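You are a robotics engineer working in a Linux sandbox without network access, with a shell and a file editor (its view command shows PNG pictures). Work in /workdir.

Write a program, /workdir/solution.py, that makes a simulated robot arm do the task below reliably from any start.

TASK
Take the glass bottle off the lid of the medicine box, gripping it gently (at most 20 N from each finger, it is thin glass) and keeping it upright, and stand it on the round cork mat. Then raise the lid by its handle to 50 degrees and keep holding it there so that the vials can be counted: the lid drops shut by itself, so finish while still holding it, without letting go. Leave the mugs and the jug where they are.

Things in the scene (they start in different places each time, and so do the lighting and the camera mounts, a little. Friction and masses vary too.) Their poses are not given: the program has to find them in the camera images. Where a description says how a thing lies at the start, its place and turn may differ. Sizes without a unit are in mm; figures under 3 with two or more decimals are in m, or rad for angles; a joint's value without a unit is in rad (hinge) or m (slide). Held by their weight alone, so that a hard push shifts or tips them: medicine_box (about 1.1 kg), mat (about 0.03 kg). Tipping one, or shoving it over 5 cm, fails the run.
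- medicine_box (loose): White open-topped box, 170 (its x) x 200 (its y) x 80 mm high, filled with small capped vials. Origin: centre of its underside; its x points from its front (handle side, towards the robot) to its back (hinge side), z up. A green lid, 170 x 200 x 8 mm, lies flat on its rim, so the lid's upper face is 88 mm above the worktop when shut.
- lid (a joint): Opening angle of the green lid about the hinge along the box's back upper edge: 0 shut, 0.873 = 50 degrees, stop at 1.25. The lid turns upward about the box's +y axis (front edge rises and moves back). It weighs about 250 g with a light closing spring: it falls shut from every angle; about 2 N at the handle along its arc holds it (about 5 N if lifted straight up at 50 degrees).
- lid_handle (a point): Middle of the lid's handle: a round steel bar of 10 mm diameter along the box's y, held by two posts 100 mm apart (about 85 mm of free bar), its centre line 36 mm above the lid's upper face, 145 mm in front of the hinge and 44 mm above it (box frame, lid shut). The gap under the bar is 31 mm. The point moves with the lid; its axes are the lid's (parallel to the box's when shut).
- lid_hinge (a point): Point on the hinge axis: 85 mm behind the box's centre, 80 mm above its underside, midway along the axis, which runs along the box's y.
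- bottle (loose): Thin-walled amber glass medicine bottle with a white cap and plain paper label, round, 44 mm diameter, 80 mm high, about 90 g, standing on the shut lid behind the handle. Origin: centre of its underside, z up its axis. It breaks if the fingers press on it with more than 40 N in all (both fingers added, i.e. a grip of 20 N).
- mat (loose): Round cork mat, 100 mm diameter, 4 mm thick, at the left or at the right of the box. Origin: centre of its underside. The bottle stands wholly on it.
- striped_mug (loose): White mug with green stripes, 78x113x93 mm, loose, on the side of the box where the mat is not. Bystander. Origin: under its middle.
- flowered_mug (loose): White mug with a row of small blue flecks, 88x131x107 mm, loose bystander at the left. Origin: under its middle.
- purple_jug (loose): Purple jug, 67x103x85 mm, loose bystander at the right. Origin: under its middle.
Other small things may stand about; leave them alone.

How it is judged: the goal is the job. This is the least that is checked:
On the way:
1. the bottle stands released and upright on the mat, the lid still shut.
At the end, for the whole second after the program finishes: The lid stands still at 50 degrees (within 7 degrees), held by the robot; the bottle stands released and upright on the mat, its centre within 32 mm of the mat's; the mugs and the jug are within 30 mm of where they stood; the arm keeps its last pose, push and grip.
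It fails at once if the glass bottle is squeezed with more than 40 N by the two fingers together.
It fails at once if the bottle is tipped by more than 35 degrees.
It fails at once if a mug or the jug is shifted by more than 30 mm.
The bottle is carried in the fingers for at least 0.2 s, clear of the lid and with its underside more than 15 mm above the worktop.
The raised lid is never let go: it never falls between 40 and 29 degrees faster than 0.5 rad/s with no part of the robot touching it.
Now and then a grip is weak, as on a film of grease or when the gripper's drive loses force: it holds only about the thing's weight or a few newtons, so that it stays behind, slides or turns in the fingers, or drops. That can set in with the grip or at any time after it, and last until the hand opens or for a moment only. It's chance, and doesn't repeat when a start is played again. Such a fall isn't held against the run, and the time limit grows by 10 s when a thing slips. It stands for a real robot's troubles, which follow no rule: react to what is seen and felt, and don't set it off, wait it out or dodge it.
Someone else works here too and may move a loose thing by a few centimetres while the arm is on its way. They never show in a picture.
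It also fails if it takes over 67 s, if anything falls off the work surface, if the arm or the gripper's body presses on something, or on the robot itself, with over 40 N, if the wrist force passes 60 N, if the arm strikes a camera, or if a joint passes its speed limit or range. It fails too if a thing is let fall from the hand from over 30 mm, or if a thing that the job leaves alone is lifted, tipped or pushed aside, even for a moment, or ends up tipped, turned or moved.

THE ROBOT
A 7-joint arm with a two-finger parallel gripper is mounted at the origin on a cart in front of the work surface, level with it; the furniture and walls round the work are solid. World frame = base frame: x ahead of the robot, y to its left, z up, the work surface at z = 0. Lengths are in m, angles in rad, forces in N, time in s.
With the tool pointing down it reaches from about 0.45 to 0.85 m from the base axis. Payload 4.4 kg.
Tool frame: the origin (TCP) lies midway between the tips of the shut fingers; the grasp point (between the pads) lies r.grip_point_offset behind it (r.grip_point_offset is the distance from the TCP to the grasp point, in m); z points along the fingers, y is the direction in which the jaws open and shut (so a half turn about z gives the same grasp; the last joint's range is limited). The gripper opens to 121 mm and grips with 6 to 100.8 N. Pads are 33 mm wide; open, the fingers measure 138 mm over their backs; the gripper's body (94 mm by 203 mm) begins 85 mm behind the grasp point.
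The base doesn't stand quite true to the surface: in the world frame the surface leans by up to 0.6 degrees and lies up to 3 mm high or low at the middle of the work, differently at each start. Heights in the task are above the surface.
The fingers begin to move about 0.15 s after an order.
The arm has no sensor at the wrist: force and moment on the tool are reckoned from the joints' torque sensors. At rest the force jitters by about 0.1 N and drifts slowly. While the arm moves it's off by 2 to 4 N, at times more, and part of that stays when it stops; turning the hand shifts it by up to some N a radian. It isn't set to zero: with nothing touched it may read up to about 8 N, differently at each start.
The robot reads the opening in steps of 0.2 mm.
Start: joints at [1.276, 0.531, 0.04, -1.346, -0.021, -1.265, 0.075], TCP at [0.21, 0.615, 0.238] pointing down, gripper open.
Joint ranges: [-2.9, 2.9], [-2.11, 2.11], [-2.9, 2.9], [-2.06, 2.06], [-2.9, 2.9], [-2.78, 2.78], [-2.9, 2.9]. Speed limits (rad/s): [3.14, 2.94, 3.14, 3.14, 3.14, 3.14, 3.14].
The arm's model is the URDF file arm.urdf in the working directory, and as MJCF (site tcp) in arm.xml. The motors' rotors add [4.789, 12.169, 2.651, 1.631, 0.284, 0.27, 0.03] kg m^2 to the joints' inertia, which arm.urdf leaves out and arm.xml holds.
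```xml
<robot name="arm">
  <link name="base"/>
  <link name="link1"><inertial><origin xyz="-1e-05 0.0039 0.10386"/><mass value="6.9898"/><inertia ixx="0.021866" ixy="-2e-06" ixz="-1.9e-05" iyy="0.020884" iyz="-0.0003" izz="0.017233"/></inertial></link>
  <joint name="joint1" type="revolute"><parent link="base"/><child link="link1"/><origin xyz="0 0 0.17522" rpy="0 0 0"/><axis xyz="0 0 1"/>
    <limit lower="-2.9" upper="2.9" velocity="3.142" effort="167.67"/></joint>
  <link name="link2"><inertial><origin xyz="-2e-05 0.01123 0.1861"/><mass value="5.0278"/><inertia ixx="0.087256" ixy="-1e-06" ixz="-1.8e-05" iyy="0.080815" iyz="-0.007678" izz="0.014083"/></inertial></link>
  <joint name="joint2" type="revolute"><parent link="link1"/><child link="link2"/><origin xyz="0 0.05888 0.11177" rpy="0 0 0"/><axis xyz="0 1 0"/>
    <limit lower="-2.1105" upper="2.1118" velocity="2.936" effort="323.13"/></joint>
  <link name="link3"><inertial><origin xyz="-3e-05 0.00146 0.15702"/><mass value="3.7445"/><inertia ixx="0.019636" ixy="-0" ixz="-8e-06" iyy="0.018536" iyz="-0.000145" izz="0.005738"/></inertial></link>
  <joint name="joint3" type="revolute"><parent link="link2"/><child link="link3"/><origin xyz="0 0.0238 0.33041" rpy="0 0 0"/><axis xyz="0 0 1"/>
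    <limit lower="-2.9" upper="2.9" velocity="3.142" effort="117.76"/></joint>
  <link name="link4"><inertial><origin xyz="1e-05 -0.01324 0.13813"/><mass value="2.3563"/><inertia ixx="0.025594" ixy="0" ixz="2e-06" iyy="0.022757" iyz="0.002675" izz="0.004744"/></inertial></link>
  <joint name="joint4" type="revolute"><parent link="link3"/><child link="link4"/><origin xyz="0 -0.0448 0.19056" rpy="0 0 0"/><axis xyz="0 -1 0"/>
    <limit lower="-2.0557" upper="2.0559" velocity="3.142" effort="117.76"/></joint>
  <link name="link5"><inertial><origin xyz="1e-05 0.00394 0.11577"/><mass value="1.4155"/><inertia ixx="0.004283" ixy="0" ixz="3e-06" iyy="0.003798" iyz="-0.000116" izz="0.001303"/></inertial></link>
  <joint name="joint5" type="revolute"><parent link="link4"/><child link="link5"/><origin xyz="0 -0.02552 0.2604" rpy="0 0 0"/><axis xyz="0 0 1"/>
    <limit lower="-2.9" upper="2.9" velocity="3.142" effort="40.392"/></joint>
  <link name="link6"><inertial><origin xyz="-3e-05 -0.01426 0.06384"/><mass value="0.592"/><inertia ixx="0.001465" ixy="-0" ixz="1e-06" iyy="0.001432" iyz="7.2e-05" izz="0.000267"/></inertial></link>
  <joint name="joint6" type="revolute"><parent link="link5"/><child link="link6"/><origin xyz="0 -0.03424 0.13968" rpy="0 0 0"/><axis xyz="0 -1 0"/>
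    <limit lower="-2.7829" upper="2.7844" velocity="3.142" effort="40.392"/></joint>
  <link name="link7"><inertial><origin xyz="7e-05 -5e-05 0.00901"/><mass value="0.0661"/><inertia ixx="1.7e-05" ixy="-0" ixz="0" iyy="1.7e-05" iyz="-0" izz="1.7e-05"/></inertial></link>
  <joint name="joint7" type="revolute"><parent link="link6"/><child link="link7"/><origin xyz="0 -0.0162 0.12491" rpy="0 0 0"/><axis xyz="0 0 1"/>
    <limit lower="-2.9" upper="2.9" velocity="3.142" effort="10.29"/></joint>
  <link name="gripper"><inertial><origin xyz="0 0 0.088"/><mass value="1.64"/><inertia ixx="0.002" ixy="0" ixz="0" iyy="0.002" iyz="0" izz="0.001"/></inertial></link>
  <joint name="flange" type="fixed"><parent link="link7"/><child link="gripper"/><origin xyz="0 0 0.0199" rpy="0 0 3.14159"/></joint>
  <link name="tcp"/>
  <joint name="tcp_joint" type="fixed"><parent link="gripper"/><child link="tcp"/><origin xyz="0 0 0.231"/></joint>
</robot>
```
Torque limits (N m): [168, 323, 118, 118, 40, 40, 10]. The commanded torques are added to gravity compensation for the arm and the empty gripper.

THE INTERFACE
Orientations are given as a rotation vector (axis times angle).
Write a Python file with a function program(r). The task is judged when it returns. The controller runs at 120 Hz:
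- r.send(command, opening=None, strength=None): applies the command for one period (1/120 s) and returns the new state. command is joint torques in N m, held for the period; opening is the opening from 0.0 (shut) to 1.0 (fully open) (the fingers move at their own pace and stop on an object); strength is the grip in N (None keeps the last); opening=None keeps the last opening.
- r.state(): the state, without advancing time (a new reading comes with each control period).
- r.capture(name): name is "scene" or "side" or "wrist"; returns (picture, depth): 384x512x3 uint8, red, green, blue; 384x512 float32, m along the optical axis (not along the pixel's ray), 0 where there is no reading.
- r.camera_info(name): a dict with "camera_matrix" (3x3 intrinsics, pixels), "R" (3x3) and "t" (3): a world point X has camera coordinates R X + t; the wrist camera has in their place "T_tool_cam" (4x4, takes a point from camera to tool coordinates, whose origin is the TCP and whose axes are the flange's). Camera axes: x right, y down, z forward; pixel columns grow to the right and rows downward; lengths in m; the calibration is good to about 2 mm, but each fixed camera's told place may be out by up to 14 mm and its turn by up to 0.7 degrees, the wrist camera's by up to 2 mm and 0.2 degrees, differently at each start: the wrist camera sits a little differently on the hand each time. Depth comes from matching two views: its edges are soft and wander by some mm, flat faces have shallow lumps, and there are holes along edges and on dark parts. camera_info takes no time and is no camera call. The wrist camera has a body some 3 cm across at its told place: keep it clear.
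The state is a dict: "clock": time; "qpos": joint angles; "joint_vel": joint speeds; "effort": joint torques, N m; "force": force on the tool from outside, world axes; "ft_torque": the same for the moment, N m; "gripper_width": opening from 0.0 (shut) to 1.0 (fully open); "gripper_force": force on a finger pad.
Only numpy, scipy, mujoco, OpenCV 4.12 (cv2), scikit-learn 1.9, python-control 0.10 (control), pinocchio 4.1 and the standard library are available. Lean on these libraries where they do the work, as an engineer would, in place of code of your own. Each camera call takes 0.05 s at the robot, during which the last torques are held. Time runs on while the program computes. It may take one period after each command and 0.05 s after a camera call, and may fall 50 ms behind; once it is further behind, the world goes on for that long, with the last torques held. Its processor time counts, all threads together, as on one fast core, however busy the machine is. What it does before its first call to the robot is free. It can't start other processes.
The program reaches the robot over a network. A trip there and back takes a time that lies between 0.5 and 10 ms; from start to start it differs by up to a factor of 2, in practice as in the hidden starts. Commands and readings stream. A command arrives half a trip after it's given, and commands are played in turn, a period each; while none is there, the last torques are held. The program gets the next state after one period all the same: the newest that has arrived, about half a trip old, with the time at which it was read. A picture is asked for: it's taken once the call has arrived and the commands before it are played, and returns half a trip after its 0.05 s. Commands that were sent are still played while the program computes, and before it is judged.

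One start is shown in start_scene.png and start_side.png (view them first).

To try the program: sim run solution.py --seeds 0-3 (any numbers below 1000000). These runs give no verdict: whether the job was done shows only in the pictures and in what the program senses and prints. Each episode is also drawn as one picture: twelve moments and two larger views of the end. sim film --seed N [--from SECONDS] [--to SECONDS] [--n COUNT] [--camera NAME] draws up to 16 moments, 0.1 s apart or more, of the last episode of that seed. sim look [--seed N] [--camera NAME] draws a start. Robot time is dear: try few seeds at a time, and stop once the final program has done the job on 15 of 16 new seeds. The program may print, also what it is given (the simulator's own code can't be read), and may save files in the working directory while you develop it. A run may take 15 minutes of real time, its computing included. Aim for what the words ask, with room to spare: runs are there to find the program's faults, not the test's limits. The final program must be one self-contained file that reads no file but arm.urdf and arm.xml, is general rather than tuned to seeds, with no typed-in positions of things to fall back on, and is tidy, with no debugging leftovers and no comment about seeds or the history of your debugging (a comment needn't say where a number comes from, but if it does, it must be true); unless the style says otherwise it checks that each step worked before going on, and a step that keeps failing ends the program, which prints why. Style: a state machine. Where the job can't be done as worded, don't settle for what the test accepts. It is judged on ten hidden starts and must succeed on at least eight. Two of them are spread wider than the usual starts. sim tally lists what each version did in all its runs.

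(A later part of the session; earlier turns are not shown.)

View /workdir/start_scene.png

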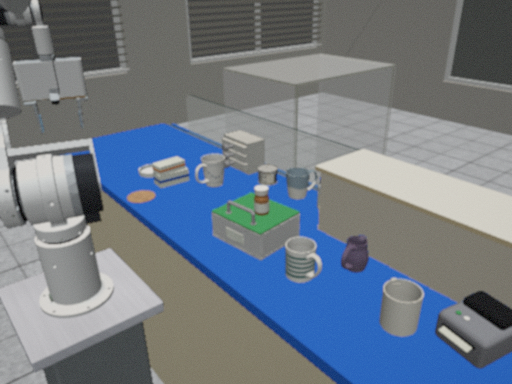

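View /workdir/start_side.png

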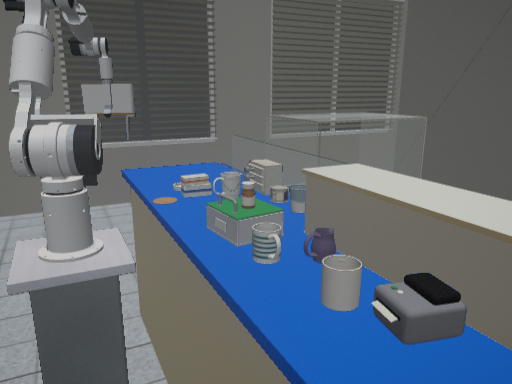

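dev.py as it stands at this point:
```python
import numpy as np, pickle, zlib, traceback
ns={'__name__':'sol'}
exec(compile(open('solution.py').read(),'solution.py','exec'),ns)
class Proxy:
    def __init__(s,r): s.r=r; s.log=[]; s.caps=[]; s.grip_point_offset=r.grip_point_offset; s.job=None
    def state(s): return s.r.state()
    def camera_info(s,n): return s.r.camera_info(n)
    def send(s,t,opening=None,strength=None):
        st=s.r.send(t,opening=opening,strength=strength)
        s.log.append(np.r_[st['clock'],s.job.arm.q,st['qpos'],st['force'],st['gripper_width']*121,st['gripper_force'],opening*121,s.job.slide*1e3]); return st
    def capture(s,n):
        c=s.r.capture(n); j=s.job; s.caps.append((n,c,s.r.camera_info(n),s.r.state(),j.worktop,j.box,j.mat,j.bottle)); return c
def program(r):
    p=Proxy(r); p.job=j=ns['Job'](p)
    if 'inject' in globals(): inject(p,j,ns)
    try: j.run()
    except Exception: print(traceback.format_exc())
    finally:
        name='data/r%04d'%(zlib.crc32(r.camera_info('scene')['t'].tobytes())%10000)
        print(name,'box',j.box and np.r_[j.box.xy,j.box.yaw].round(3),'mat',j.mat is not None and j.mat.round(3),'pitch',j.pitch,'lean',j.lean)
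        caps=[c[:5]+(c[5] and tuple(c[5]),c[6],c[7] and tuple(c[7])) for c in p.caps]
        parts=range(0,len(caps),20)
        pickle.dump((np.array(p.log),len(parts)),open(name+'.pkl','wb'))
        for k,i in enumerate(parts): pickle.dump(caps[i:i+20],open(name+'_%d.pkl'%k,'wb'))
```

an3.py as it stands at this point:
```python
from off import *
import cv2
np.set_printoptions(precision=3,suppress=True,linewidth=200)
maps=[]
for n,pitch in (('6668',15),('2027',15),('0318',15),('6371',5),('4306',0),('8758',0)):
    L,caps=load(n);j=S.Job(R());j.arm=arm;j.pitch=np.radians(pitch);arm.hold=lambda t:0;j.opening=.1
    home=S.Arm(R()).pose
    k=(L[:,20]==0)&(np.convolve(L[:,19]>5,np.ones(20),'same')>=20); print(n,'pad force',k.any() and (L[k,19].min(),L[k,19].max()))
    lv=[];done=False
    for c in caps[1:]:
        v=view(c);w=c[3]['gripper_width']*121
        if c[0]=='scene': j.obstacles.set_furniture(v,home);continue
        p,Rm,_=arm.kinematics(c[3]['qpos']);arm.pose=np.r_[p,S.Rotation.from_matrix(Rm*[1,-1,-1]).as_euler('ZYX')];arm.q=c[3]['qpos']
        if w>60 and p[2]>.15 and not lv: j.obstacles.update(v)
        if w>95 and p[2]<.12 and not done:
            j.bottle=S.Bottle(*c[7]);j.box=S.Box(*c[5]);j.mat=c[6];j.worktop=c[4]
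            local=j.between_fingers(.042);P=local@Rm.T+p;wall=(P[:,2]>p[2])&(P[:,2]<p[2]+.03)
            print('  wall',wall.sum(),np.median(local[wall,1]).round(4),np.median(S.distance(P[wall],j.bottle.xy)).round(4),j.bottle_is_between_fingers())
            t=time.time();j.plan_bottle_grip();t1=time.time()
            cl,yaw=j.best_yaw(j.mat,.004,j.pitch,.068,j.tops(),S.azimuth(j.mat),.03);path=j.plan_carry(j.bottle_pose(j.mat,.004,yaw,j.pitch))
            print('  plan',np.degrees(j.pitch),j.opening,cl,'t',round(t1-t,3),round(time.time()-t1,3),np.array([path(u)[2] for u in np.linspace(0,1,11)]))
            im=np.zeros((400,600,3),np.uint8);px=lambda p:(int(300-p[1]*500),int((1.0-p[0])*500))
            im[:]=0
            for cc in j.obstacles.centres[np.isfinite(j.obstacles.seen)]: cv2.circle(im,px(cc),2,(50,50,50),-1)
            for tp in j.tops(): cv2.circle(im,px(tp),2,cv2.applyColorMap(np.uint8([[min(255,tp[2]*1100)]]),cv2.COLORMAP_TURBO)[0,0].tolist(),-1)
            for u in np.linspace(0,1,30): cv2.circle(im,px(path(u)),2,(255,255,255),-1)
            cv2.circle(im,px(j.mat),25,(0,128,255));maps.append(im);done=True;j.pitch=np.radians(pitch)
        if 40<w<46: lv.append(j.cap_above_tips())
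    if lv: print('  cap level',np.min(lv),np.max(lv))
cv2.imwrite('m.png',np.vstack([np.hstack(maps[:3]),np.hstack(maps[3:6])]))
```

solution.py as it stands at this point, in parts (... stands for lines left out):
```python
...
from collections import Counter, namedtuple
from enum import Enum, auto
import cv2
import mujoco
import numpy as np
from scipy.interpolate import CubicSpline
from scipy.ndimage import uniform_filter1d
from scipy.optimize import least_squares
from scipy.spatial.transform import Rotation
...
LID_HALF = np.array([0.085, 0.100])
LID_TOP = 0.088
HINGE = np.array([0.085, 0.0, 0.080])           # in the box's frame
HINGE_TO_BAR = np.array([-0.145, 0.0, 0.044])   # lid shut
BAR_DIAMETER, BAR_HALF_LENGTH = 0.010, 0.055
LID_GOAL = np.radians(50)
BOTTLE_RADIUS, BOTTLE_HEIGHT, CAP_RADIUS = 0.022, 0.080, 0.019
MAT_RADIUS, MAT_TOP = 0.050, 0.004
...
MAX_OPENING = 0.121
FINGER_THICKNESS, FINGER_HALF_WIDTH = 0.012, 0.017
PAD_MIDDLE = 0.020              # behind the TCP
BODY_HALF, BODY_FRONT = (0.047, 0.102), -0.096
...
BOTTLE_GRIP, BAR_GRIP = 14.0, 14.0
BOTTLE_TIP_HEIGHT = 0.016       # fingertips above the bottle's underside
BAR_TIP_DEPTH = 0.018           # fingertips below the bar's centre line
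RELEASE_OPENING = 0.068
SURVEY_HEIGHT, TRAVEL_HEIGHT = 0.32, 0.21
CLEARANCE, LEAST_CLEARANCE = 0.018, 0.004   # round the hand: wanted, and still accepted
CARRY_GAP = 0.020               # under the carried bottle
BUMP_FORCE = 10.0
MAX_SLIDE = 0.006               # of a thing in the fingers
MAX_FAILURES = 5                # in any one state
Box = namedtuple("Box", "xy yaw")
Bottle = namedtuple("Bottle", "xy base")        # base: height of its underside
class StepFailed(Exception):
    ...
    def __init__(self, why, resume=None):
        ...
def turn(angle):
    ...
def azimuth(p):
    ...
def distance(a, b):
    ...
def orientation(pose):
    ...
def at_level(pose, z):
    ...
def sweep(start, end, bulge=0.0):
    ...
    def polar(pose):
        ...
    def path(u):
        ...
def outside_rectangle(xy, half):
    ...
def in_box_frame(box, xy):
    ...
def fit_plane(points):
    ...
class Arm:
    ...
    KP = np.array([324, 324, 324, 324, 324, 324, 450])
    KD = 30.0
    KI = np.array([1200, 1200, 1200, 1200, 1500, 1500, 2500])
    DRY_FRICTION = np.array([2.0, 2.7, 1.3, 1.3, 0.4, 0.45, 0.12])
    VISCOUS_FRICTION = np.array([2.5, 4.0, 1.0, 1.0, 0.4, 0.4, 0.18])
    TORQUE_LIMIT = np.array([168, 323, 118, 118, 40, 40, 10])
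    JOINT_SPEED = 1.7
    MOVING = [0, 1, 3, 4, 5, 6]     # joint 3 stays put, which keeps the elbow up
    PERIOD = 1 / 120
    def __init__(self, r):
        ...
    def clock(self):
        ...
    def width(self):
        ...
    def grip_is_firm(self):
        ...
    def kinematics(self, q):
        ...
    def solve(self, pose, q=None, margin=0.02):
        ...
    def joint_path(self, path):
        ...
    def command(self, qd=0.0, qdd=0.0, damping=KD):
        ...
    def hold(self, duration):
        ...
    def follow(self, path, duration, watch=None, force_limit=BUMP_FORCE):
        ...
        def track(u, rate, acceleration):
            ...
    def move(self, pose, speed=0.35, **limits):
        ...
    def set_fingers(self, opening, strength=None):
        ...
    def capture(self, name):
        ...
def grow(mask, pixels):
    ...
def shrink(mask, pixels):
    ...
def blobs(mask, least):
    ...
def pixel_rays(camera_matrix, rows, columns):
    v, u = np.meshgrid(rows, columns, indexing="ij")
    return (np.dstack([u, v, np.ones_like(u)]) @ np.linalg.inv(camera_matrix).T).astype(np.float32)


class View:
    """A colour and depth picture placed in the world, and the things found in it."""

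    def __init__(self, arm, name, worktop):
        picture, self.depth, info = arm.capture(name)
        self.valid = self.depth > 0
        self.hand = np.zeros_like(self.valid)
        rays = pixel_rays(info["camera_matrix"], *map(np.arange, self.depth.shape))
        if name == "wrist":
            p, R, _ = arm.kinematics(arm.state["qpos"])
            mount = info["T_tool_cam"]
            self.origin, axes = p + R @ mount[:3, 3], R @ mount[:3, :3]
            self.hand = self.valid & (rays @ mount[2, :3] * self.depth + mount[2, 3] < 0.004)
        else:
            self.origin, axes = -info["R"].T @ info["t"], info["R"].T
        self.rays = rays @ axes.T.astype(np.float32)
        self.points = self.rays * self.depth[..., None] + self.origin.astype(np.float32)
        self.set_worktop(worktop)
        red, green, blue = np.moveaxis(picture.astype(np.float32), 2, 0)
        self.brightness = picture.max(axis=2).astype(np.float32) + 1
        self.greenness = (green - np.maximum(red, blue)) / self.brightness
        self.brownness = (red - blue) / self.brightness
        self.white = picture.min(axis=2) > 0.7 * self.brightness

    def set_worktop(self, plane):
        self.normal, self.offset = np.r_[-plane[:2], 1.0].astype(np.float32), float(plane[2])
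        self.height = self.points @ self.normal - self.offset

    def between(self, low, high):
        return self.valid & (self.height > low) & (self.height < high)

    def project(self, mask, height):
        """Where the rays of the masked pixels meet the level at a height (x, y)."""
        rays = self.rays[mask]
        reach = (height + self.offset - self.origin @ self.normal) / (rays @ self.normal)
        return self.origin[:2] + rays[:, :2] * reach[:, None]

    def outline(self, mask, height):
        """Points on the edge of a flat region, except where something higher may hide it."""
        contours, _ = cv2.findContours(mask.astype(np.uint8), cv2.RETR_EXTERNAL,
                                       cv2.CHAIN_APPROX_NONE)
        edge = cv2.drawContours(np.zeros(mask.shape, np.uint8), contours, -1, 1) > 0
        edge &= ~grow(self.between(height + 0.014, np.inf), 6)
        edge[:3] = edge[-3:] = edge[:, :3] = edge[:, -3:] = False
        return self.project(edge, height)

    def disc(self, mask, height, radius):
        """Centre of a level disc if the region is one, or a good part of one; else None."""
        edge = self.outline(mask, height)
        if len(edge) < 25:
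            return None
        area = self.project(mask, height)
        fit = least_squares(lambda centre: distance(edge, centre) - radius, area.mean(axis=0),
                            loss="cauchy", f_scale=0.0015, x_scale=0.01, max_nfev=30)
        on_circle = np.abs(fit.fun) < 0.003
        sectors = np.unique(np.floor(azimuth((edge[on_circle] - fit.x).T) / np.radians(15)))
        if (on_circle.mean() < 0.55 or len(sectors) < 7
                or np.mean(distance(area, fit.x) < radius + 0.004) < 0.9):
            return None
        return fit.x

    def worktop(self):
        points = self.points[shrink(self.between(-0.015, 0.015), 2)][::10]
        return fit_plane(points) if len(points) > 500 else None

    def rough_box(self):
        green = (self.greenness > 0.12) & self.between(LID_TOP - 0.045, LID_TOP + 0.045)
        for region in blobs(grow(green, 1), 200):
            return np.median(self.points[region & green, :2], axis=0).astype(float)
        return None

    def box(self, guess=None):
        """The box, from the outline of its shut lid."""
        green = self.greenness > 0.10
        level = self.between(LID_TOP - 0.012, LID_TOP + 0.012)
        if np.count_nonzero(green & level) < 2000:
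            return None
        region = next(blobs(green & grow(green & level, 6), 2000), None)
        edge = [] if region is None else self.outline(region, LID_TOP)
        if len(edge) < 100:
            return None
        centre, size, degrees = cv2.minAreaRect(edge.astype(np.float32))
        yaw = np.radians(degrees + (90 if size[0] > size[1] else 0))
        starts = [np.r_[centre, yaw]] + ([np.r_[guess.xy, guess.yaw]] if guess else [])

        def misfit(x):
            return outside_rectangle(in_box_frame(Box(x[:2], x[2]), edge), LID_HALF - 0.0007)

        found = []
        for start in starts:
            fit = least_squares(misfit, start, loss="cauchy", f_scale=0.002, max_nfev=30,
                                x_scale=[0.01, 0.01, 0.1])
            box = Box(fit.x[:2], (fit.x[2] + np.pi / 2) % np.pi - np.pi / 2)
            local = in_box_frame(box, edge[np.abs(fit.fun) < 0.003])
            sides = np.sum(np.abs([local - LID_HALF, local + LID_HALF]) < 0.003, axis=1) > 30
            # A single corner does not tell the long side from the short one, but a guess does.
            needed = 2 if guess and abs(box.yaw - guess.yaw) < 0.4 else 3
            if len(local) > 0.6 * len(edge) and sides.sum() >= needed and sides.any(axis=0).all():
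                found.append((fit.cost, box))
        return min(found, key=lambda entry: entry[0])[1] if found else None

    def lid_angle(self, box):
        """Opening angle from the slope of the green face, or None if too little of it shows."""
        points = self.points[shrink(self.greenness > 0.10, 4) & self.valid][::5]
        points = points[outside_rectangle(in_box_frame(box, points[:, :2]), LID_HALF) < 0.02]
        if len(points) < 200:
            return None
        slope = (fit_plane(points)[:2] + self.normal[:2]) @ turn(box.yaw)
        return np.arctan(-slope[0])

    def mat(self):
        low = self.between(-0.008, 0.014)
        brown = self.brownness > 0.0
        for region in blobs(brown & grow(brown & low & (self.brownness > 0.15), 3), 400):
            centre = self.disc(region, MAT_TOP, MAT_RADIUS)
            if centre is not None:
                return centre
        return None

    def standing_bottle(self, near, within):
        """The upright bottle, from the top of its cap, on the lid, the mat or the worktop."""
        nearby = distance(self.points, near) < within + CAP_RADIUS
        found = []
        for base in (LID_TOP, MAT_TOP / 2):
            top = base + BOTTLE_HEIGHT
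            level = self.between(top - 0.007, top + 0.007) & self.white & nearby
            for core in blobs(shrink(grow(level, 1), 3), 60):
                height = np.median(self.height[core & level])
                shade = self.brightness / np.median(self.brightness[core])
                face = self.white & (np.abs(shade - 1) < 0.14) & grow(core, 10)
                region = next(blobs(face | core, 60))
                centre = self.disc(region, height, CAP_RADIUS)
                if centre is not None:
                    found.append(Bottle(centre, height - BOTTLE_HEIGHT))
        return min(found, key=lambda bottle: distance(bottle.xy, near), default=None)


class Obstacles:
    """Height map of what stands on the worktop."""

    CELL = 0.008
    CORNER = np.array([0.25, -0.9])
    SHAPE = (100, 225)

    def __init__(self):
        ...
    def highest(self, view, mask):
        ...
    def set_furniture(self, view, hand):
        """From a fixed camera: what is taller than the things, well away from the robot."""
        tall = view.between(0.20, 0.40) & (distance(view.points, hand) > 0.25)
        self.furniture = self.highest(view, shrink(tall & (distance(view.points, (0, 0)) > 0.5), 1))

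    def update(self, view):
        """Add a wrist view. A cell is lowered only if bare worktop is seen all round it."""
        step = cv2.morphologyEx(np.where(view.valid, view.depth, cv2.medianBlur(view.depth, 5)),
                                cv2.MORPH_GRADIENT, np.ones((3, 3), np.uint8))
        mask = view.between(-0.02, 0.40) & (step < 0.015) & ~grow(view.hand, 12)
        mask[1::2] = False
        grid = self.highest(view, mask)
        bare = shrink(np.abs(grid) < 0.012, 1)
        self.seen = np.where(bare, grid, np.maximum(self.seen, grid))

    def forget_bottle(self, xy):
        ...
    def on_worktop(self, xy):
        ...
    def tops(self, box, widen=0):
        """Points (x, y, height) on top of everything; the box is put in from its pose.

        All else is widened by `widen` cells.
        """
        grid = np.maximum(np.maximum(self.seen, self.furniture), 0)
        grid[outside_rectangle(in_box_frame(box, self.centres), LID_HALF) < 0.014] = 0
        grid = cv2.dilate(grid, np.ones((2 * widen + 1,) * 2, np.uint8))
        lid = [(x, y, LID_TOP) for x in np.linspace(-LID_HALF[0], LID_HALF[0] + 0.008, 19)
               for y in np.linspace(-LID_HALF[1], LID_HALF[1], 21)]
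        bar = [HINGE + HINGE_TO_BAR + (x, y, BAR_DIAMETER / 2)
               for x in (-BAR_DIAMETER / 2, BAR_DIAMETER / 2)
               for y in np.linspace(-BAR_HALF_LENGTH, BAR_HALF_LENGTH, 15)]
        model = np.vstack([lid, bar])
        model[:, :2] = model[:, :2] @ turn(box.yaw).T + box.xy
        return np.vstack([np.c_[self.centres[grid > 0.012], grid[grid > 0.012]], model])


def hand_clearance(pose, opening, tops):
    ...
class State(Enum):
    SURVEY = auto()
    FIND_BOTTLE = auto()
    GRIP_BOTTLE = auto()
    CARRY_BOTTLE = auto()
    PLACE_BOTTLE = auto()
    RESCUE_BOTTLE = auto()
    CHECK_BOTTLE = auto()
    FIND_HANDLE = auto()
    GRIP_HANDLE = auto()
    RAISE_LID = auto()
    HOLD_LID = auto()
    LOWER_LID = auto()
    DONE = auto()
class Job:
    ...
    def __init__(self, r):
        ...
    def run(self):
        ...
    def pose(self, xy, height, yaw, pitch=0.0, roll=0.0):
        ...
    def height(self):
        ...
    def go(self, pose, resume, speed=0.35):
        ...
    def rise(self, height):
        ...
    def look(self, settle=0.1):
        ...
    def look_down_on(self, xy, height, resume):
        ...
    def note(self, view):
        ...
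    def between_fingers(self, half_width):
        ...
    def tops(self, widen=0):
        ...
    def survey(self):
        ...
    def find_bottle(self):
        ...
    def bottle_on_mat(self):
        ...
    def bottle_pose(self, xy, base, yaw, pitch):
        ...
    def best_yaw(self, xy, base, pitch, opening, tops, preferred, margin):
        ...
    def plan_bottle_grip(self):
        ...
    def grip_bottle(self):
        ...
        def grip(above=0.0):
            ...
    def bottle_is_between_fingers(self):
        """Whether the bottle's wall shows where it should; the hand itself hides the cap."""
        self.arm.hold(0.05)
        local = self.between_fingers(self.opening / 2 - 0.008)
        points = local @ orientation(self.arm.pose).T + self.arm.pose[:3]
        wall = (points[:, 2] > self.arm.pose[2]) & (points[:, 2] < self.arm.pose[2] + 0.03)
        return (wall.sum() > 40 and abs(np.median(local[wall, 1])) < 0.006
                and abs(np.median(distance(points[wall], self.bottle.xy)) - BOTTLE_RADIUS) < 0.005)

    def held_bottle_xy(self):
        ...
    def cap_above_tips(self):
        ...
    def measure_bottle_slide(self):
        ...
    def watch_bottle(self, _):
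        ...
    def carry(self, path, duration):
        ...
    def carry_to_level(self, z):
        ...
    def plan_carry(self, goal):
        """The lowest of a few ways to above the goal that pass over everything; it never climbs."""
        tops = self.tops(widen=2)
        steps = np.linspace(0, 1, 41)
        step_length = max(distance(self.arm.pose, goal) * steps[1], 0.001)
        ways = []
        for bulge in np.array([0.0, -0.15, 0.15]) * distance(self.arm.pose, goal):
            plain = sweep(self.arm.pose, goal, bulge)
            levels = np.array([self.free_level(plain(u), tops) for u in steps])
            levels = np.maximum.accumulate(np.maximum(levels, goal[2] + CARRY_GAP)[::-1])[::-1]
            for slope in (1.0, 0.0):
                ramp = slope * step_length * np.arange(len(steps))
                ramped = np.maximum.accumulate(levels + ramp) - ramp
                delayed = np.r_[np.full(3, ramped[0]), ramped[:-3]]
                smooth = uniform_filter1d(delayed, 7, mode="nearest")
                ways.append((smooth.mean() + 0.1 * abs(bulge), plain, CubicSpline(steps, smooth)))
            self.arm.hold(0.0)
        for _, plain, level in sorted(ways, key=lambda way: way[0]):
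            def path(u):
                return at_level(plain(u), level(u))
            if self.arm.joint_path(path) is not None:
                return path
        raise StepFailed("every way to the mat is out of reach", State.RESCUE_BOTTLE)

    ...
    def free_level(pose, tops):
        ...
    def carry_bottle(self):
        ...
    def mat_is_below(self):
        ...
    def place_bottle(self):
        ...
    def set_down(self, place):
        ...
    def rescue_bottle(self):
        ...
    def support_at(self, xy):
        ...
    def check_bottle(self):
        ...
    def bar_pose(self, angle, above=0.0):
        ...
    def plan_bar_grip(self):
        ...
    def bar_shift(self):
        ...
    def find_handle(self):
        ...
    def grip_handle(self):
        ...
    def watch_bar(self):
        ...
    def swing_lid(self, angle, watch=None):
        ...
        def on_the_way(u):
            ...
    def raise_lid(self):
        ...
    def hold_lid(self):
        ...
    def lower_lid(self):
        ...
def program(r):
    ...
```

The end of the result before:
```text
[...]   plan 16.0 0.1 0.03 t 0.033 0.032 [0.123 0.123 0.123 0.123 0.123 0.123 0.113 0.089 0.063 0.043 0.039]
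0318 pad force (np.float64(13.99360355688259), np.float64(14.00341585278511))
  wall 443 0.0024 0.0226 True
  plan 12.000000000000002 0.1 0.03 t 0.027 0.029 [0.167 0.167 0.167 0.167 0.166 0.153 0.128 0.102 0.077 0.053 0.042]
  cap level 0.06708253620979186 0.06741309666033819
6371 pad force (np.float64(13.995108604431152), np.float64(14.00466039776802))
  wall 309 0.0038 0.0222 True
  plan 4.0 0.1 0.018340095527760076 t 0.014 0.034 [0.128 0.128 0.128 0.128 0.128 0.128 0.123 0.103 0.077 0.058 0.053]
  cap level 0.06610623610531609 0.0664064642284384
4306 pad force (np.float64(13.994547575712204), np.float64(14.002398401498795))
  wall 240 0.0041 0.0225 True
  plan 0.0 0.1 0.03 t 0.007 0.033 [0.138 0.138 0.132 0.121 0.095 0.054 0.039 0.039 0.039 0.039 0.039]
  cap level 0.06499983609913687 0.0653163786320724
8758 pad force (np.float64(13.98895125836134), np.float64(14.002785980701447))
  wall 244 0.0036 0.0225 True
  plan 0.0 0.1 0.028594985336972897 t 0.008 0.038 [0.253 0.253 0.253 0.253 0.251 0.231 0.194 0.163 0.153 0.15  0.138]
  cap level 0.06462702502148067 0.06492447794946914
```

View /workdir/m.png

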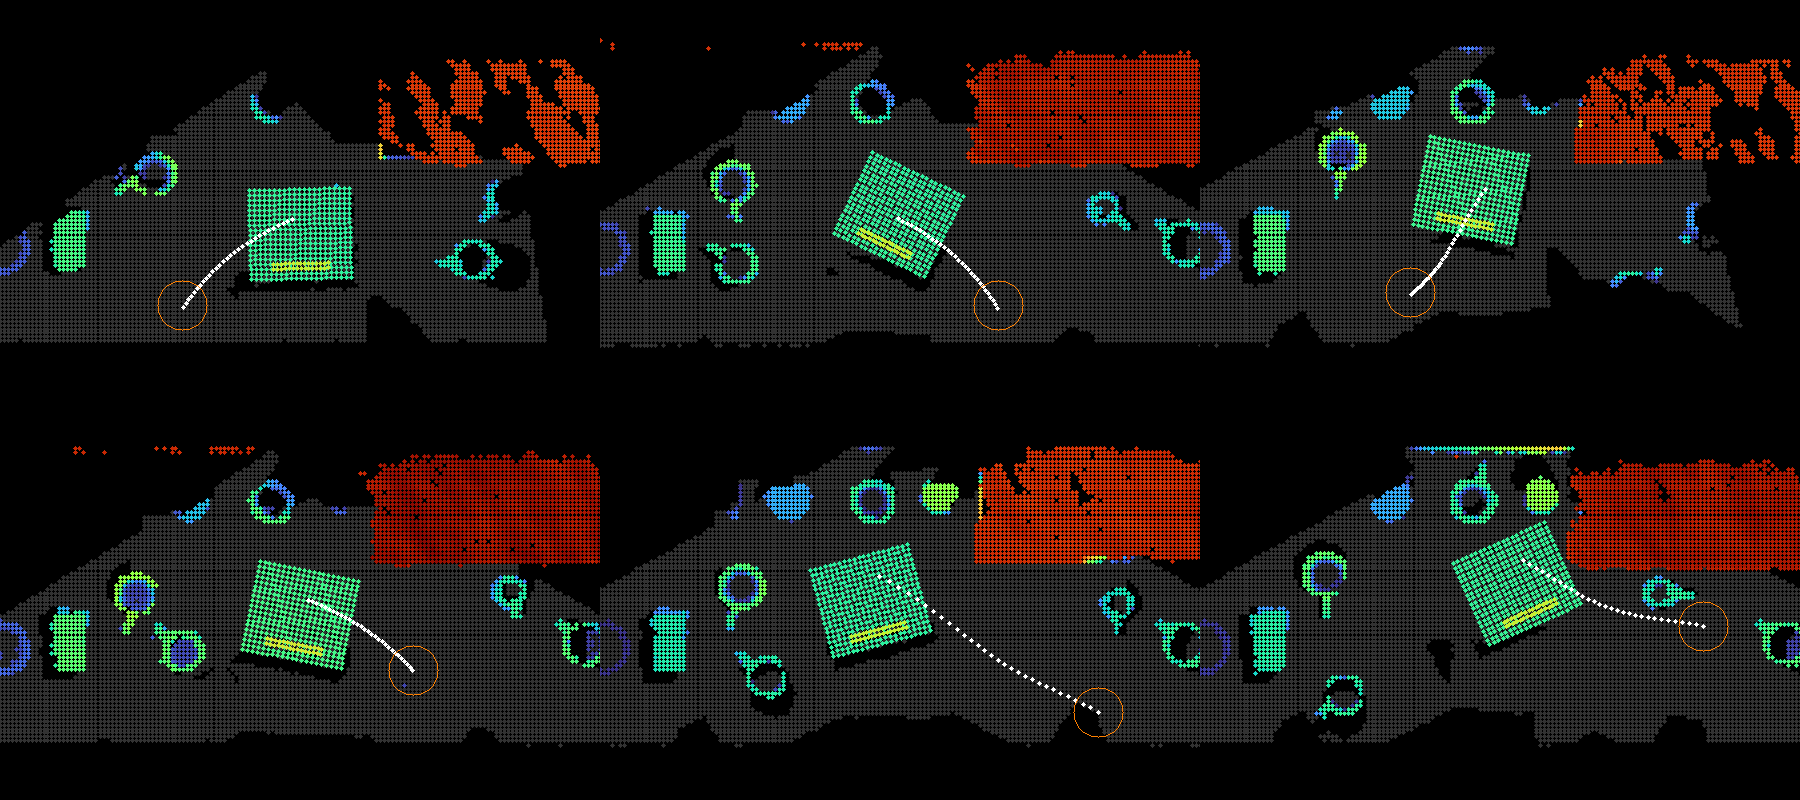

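```bash
cd /workdir; python3 - <<'E'
s=open('solution.py').read()
def rep(a,b,n=1):
    global s
    assert s.count(a)==n,(s.count(a),a)
    s=s.replace(a,b)
rep('''        tall = view.between(0.20, 0.40) & (distance(view.points, hand) > 0.25)
        self.furniture = self.highest(view, shrink(tall & (distance(view.points, (0, 0)) > 0.5), 1))
''','''        tall = view.between(0.18, 0.40) & (distance(view.points, hand) > 0.25)
        tall &= distance(view.points, (0, 0)) > 0.5
        self.furniture = self.highest(view, shrink(tall, 1)) + 0.010    # for the camera's error
''')
rep("    SHAPE = (100, 225)\n","    SHAPE = (100, 225)\n    FLAT = 0.016        # anything lower counts as bare worktop\n")
rep("np.abs(grid) < 0.012","np.abs(grid) < self.FLAT")
rep("        return np.vstack([np.c_[self.centres[grid > 0.012], grid[grid > 0.012]], model])","        raised = grid > self.FLAT\n        return np.vstack([np.c_[self.centres[raised], grid[raised]], model])")
rep("np.array([0.0, -0.15, 0.15]) * distance(self.arm.pose, goal):","np.array([0.0, 0.15, -0.15, -0.3]) * min(distance(self.arm.pose, goal), 0.3):")
rep('''        return (wall.sum() > 40 and abs(np.median(local[wall, 1])) < 0.006
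                and abs(np.median(distance(points[wall], self.bottle.xy)) - BOTTLE_RADIUS) < 0.005)
''','''        misfit = np.abs(distance(points[wall], self.bottle.xy) - BOTTLE_RADIUS)
        return len(misfit) > 40 and np.percentile(misfit, 80) < 0.005
''')
open('solution.py','w').write(s)
t=open('an3.py').read().replace("np.median(local[wall,1]).round(4)","np.percentile(abs(S.distance(P[wall],j.bottle.xy)-.022),80).round(4)");open('an3.py','w').write(t)
E
python3 an3.py | grep -v -e pad -e cap; sim run dev.py --seeds 5,10,12,22,25,29 | grep -v drawn
```

```text
  wall 434 0.0008 0.022 True
  plan 12.000000000000002 0.1 0.03 t 0.036 0.049 [0.124 0.124 0.124 0.124 0.124 0.124 0.114 0.089 0.061 0.044 0.041]
  wall 426 0.0016 0.021 True
  plan 16.0 0.1 0.03 t 0.035 0.042 [0.123 0.123 0.123 0.123 0.123 0.123 0.113 0.089 0.063 0.043 0.039]
  wall 443 0.0011 0.0226 True
  plan 12.000000000000002 0.1 0.03 t 0.027 0.041 [0.167 0.167 0.167 0.166 0.153 0.128 0.102 0.077 0.053 0.042 0.042]
  wall 309 0.0009 0.0222 True
  plan 4.0 0.1 0.03 t 0.013 0.041 [0.128 0.128 0.128 0.128 0.128 0.128 0.123 0.103 0.077 0.054 0.044]
  wall 240 0.001 0.0225 True
  plan 0.0 0.1 0.03 t 0.007 0.041 [0.122 0.122 0.122 0.12  0.095 0.054 0.039 0.039 0.039 0.039 0.039]
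  wall 244 0.0011 0.0225 True
  plan 0.0 0.1 0.028594985336972897 t 0.008 0.046 [0.244 0.244 0.243 0.223 0.187 0.164 0.161 0.16  0.156 0.136 0.123]
seed 5: ran (21.1 s)
  peaks (forces smoothed over 0.04 s; joint_speed as a share of its limit): {'wrist_N': 9.29, 'joint_speed': 0.52}
  printed:
      0.0 s  SURVEY
      3.3 s  GRIP_BOTTLE
      6.5 s  CARRY_BOTTLE
      9.1 s  PLACE_BOTTLE
     10.3 s  CHECK_BOTTLE
             bottle 1 mm from the mat's centre
     11.4 s  FIND_HANDLE
     13.4 s  GRIP_HANDLE
     15.9 s  RAISE_LID
     19.0 s  HOLD_LID
             lid at 49.4 degrees
     19.8 s  DONE
    data/r6668 box [ 0.526 -0.001  0.023] mat [0.389 0.236] pitch 0.20943951023931956 lean 0.08726646259971647
seed 10: ran (28.82 s, 0.11 s of it while the program computed)
  peaks (forces smoothed over 0.04 s; joint_speed as a share of its limit): {'wrist_N': 10.89, 'joint_speed': 0.44}
  printed:
      0.0 s  SURVEY
      5.2 s  GRIP_BOTTLE
      8.3 s  CARRY_BOTTLE
             the grip on the bottle has given way
      8.4 s  RESCUE_BOTTLE
      9.2 s  FIND_BOTTLE
     11.2 s  GRIP_BOTTLE
     14.3 s  CARRY_BOTTLE
     16.9 s  PLACE_BOTTLE
     18.0 s  CHECK_BOTTLE
             bottle 2 mm from the mat's centre
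     19.1 s  FIND_HANDLE
     20.8 s  GRIP_HANDLE
     23.6 s  RAISE_LID
     26.6 s  HOLD_LID
             lid at 50.0 degrees
     27.5 s  DONE
    data/r2027 box [ 0.565  0.002 -0.45 ] mat [ 0.389 -0.199] pitch 0.2792526803190927 lean 0.0
seed 12: ran (22.68 s, 0.06 s of it while the program computed)
  peaks (forces smoothed over 0.04 s; joint_speed as a share of its limit): {'wrist_N': 12.32, 'joint_speed': 0.54}
  printed:
      0.0 s  SURVEY
      5.1 s  GRIP_BOTTLE
      8.2 s  CARRY_BOTTLE
     10.9 s  PLACE_BOTTLE
     12.0 s  CHECK_BOTTLE
             bottle 0 mm from the mat's centre
     13.1 s  FIND_HANDLE
     14.9 s  GRIP_HANDLE
     17.4 s  RAISE_LID
     20.5 s  HOLD_LID
             lid at 49.1 degrees
     21.3 s  DONE
    data/r6487 box [ 0.538 -0.004 -0.11 ] mat [ 0.501 -0.246] pitch 0.0 lean 0.0
seed 22: ran (22.57 s)
  peaks (forces smoothed over 0.04 s; joint_speed as a share of its limit): {'wrist_N': 11.27, 'joint_speed': 0.54}
  printed:
      0.0 s  SURVEY
      4.8 s  GRIP_BOTTLE
      8.0 s  CARRY_BOTTLE
     10.8 s  PLACE_BOTTLE
     11.9 s  CHECK_BOTTLE
             bottle 1 mm from the mat's centre
     13.1 s  FIND_HANDLE
     14.6 s  GRIP_HANDLE
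     17.4 s  RAISE_LID
     20.4 s  HOLD_LID
             lid at 49.9 degrees
     21.3 s  DONE
    data/r0359 box [ 0.548 -0.135  0.108] mat [ 0.47  -0.408] pitch 0.0 lean 0.0
seed 25: ran (21.87 s)
  peaks (forces smoothed over 0.04 s; joint_speed as a share of its limit): {'wrist_N': 5.2, 'joint_speed': 0.52}
  printed:
      0.0 s  SURVEY
      3.4 s  GRIP_BOTTLE
      6.5 s  CARRY_BOTTLE
     10.1 s  PLACE_BOTTLE
     11.3 s  CHECK_BOTTLE
             bottle 2 mm from the mat's centre
     12.4 s  FIND_HANDLE
     14.2 s  GRIP_HANDLE
     16.7 s  RAISE_LID
     19.7 s  HOLD_LID
             lid at 49.9 degrees
     20.6 s  DONE
    data/r0586 box [ 0.506 -0.092 -0.395] mat [0.487 0.325] pitch 0.0 lean 0.08726646259971647
seed 29: ran (22.64 s)
  peaks (forces smoothed over 0.04 s; joint_speed as a share of its limit): {'wrist_N': 9.57, 'joint_speed': 0.5}
  printed:
      0.0 s  SURVEY
      4.9 s  GRIP_BOTTLE
      8.0 s  CARRY_BOTTLE
     10.9 s  PLACE_BOTTLE
     12.0 s  CHECK_BOTTLE
             bottle 0 mm from the mat's centre
     13.1 s  FIND_HANDLE
     15.0 s  GRIP_HANDLE
     17.5 s  RAISE_LID
     20.5 s  HOLD_LID
             lid at 49.3 degrees
     21.3 s  DONE
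    data/r4552 box [ 0.483 -0.054 -0.369] mat [ 0.446 -0.378] pitch 0.0 lean 0.17453292519943295
6 run
```

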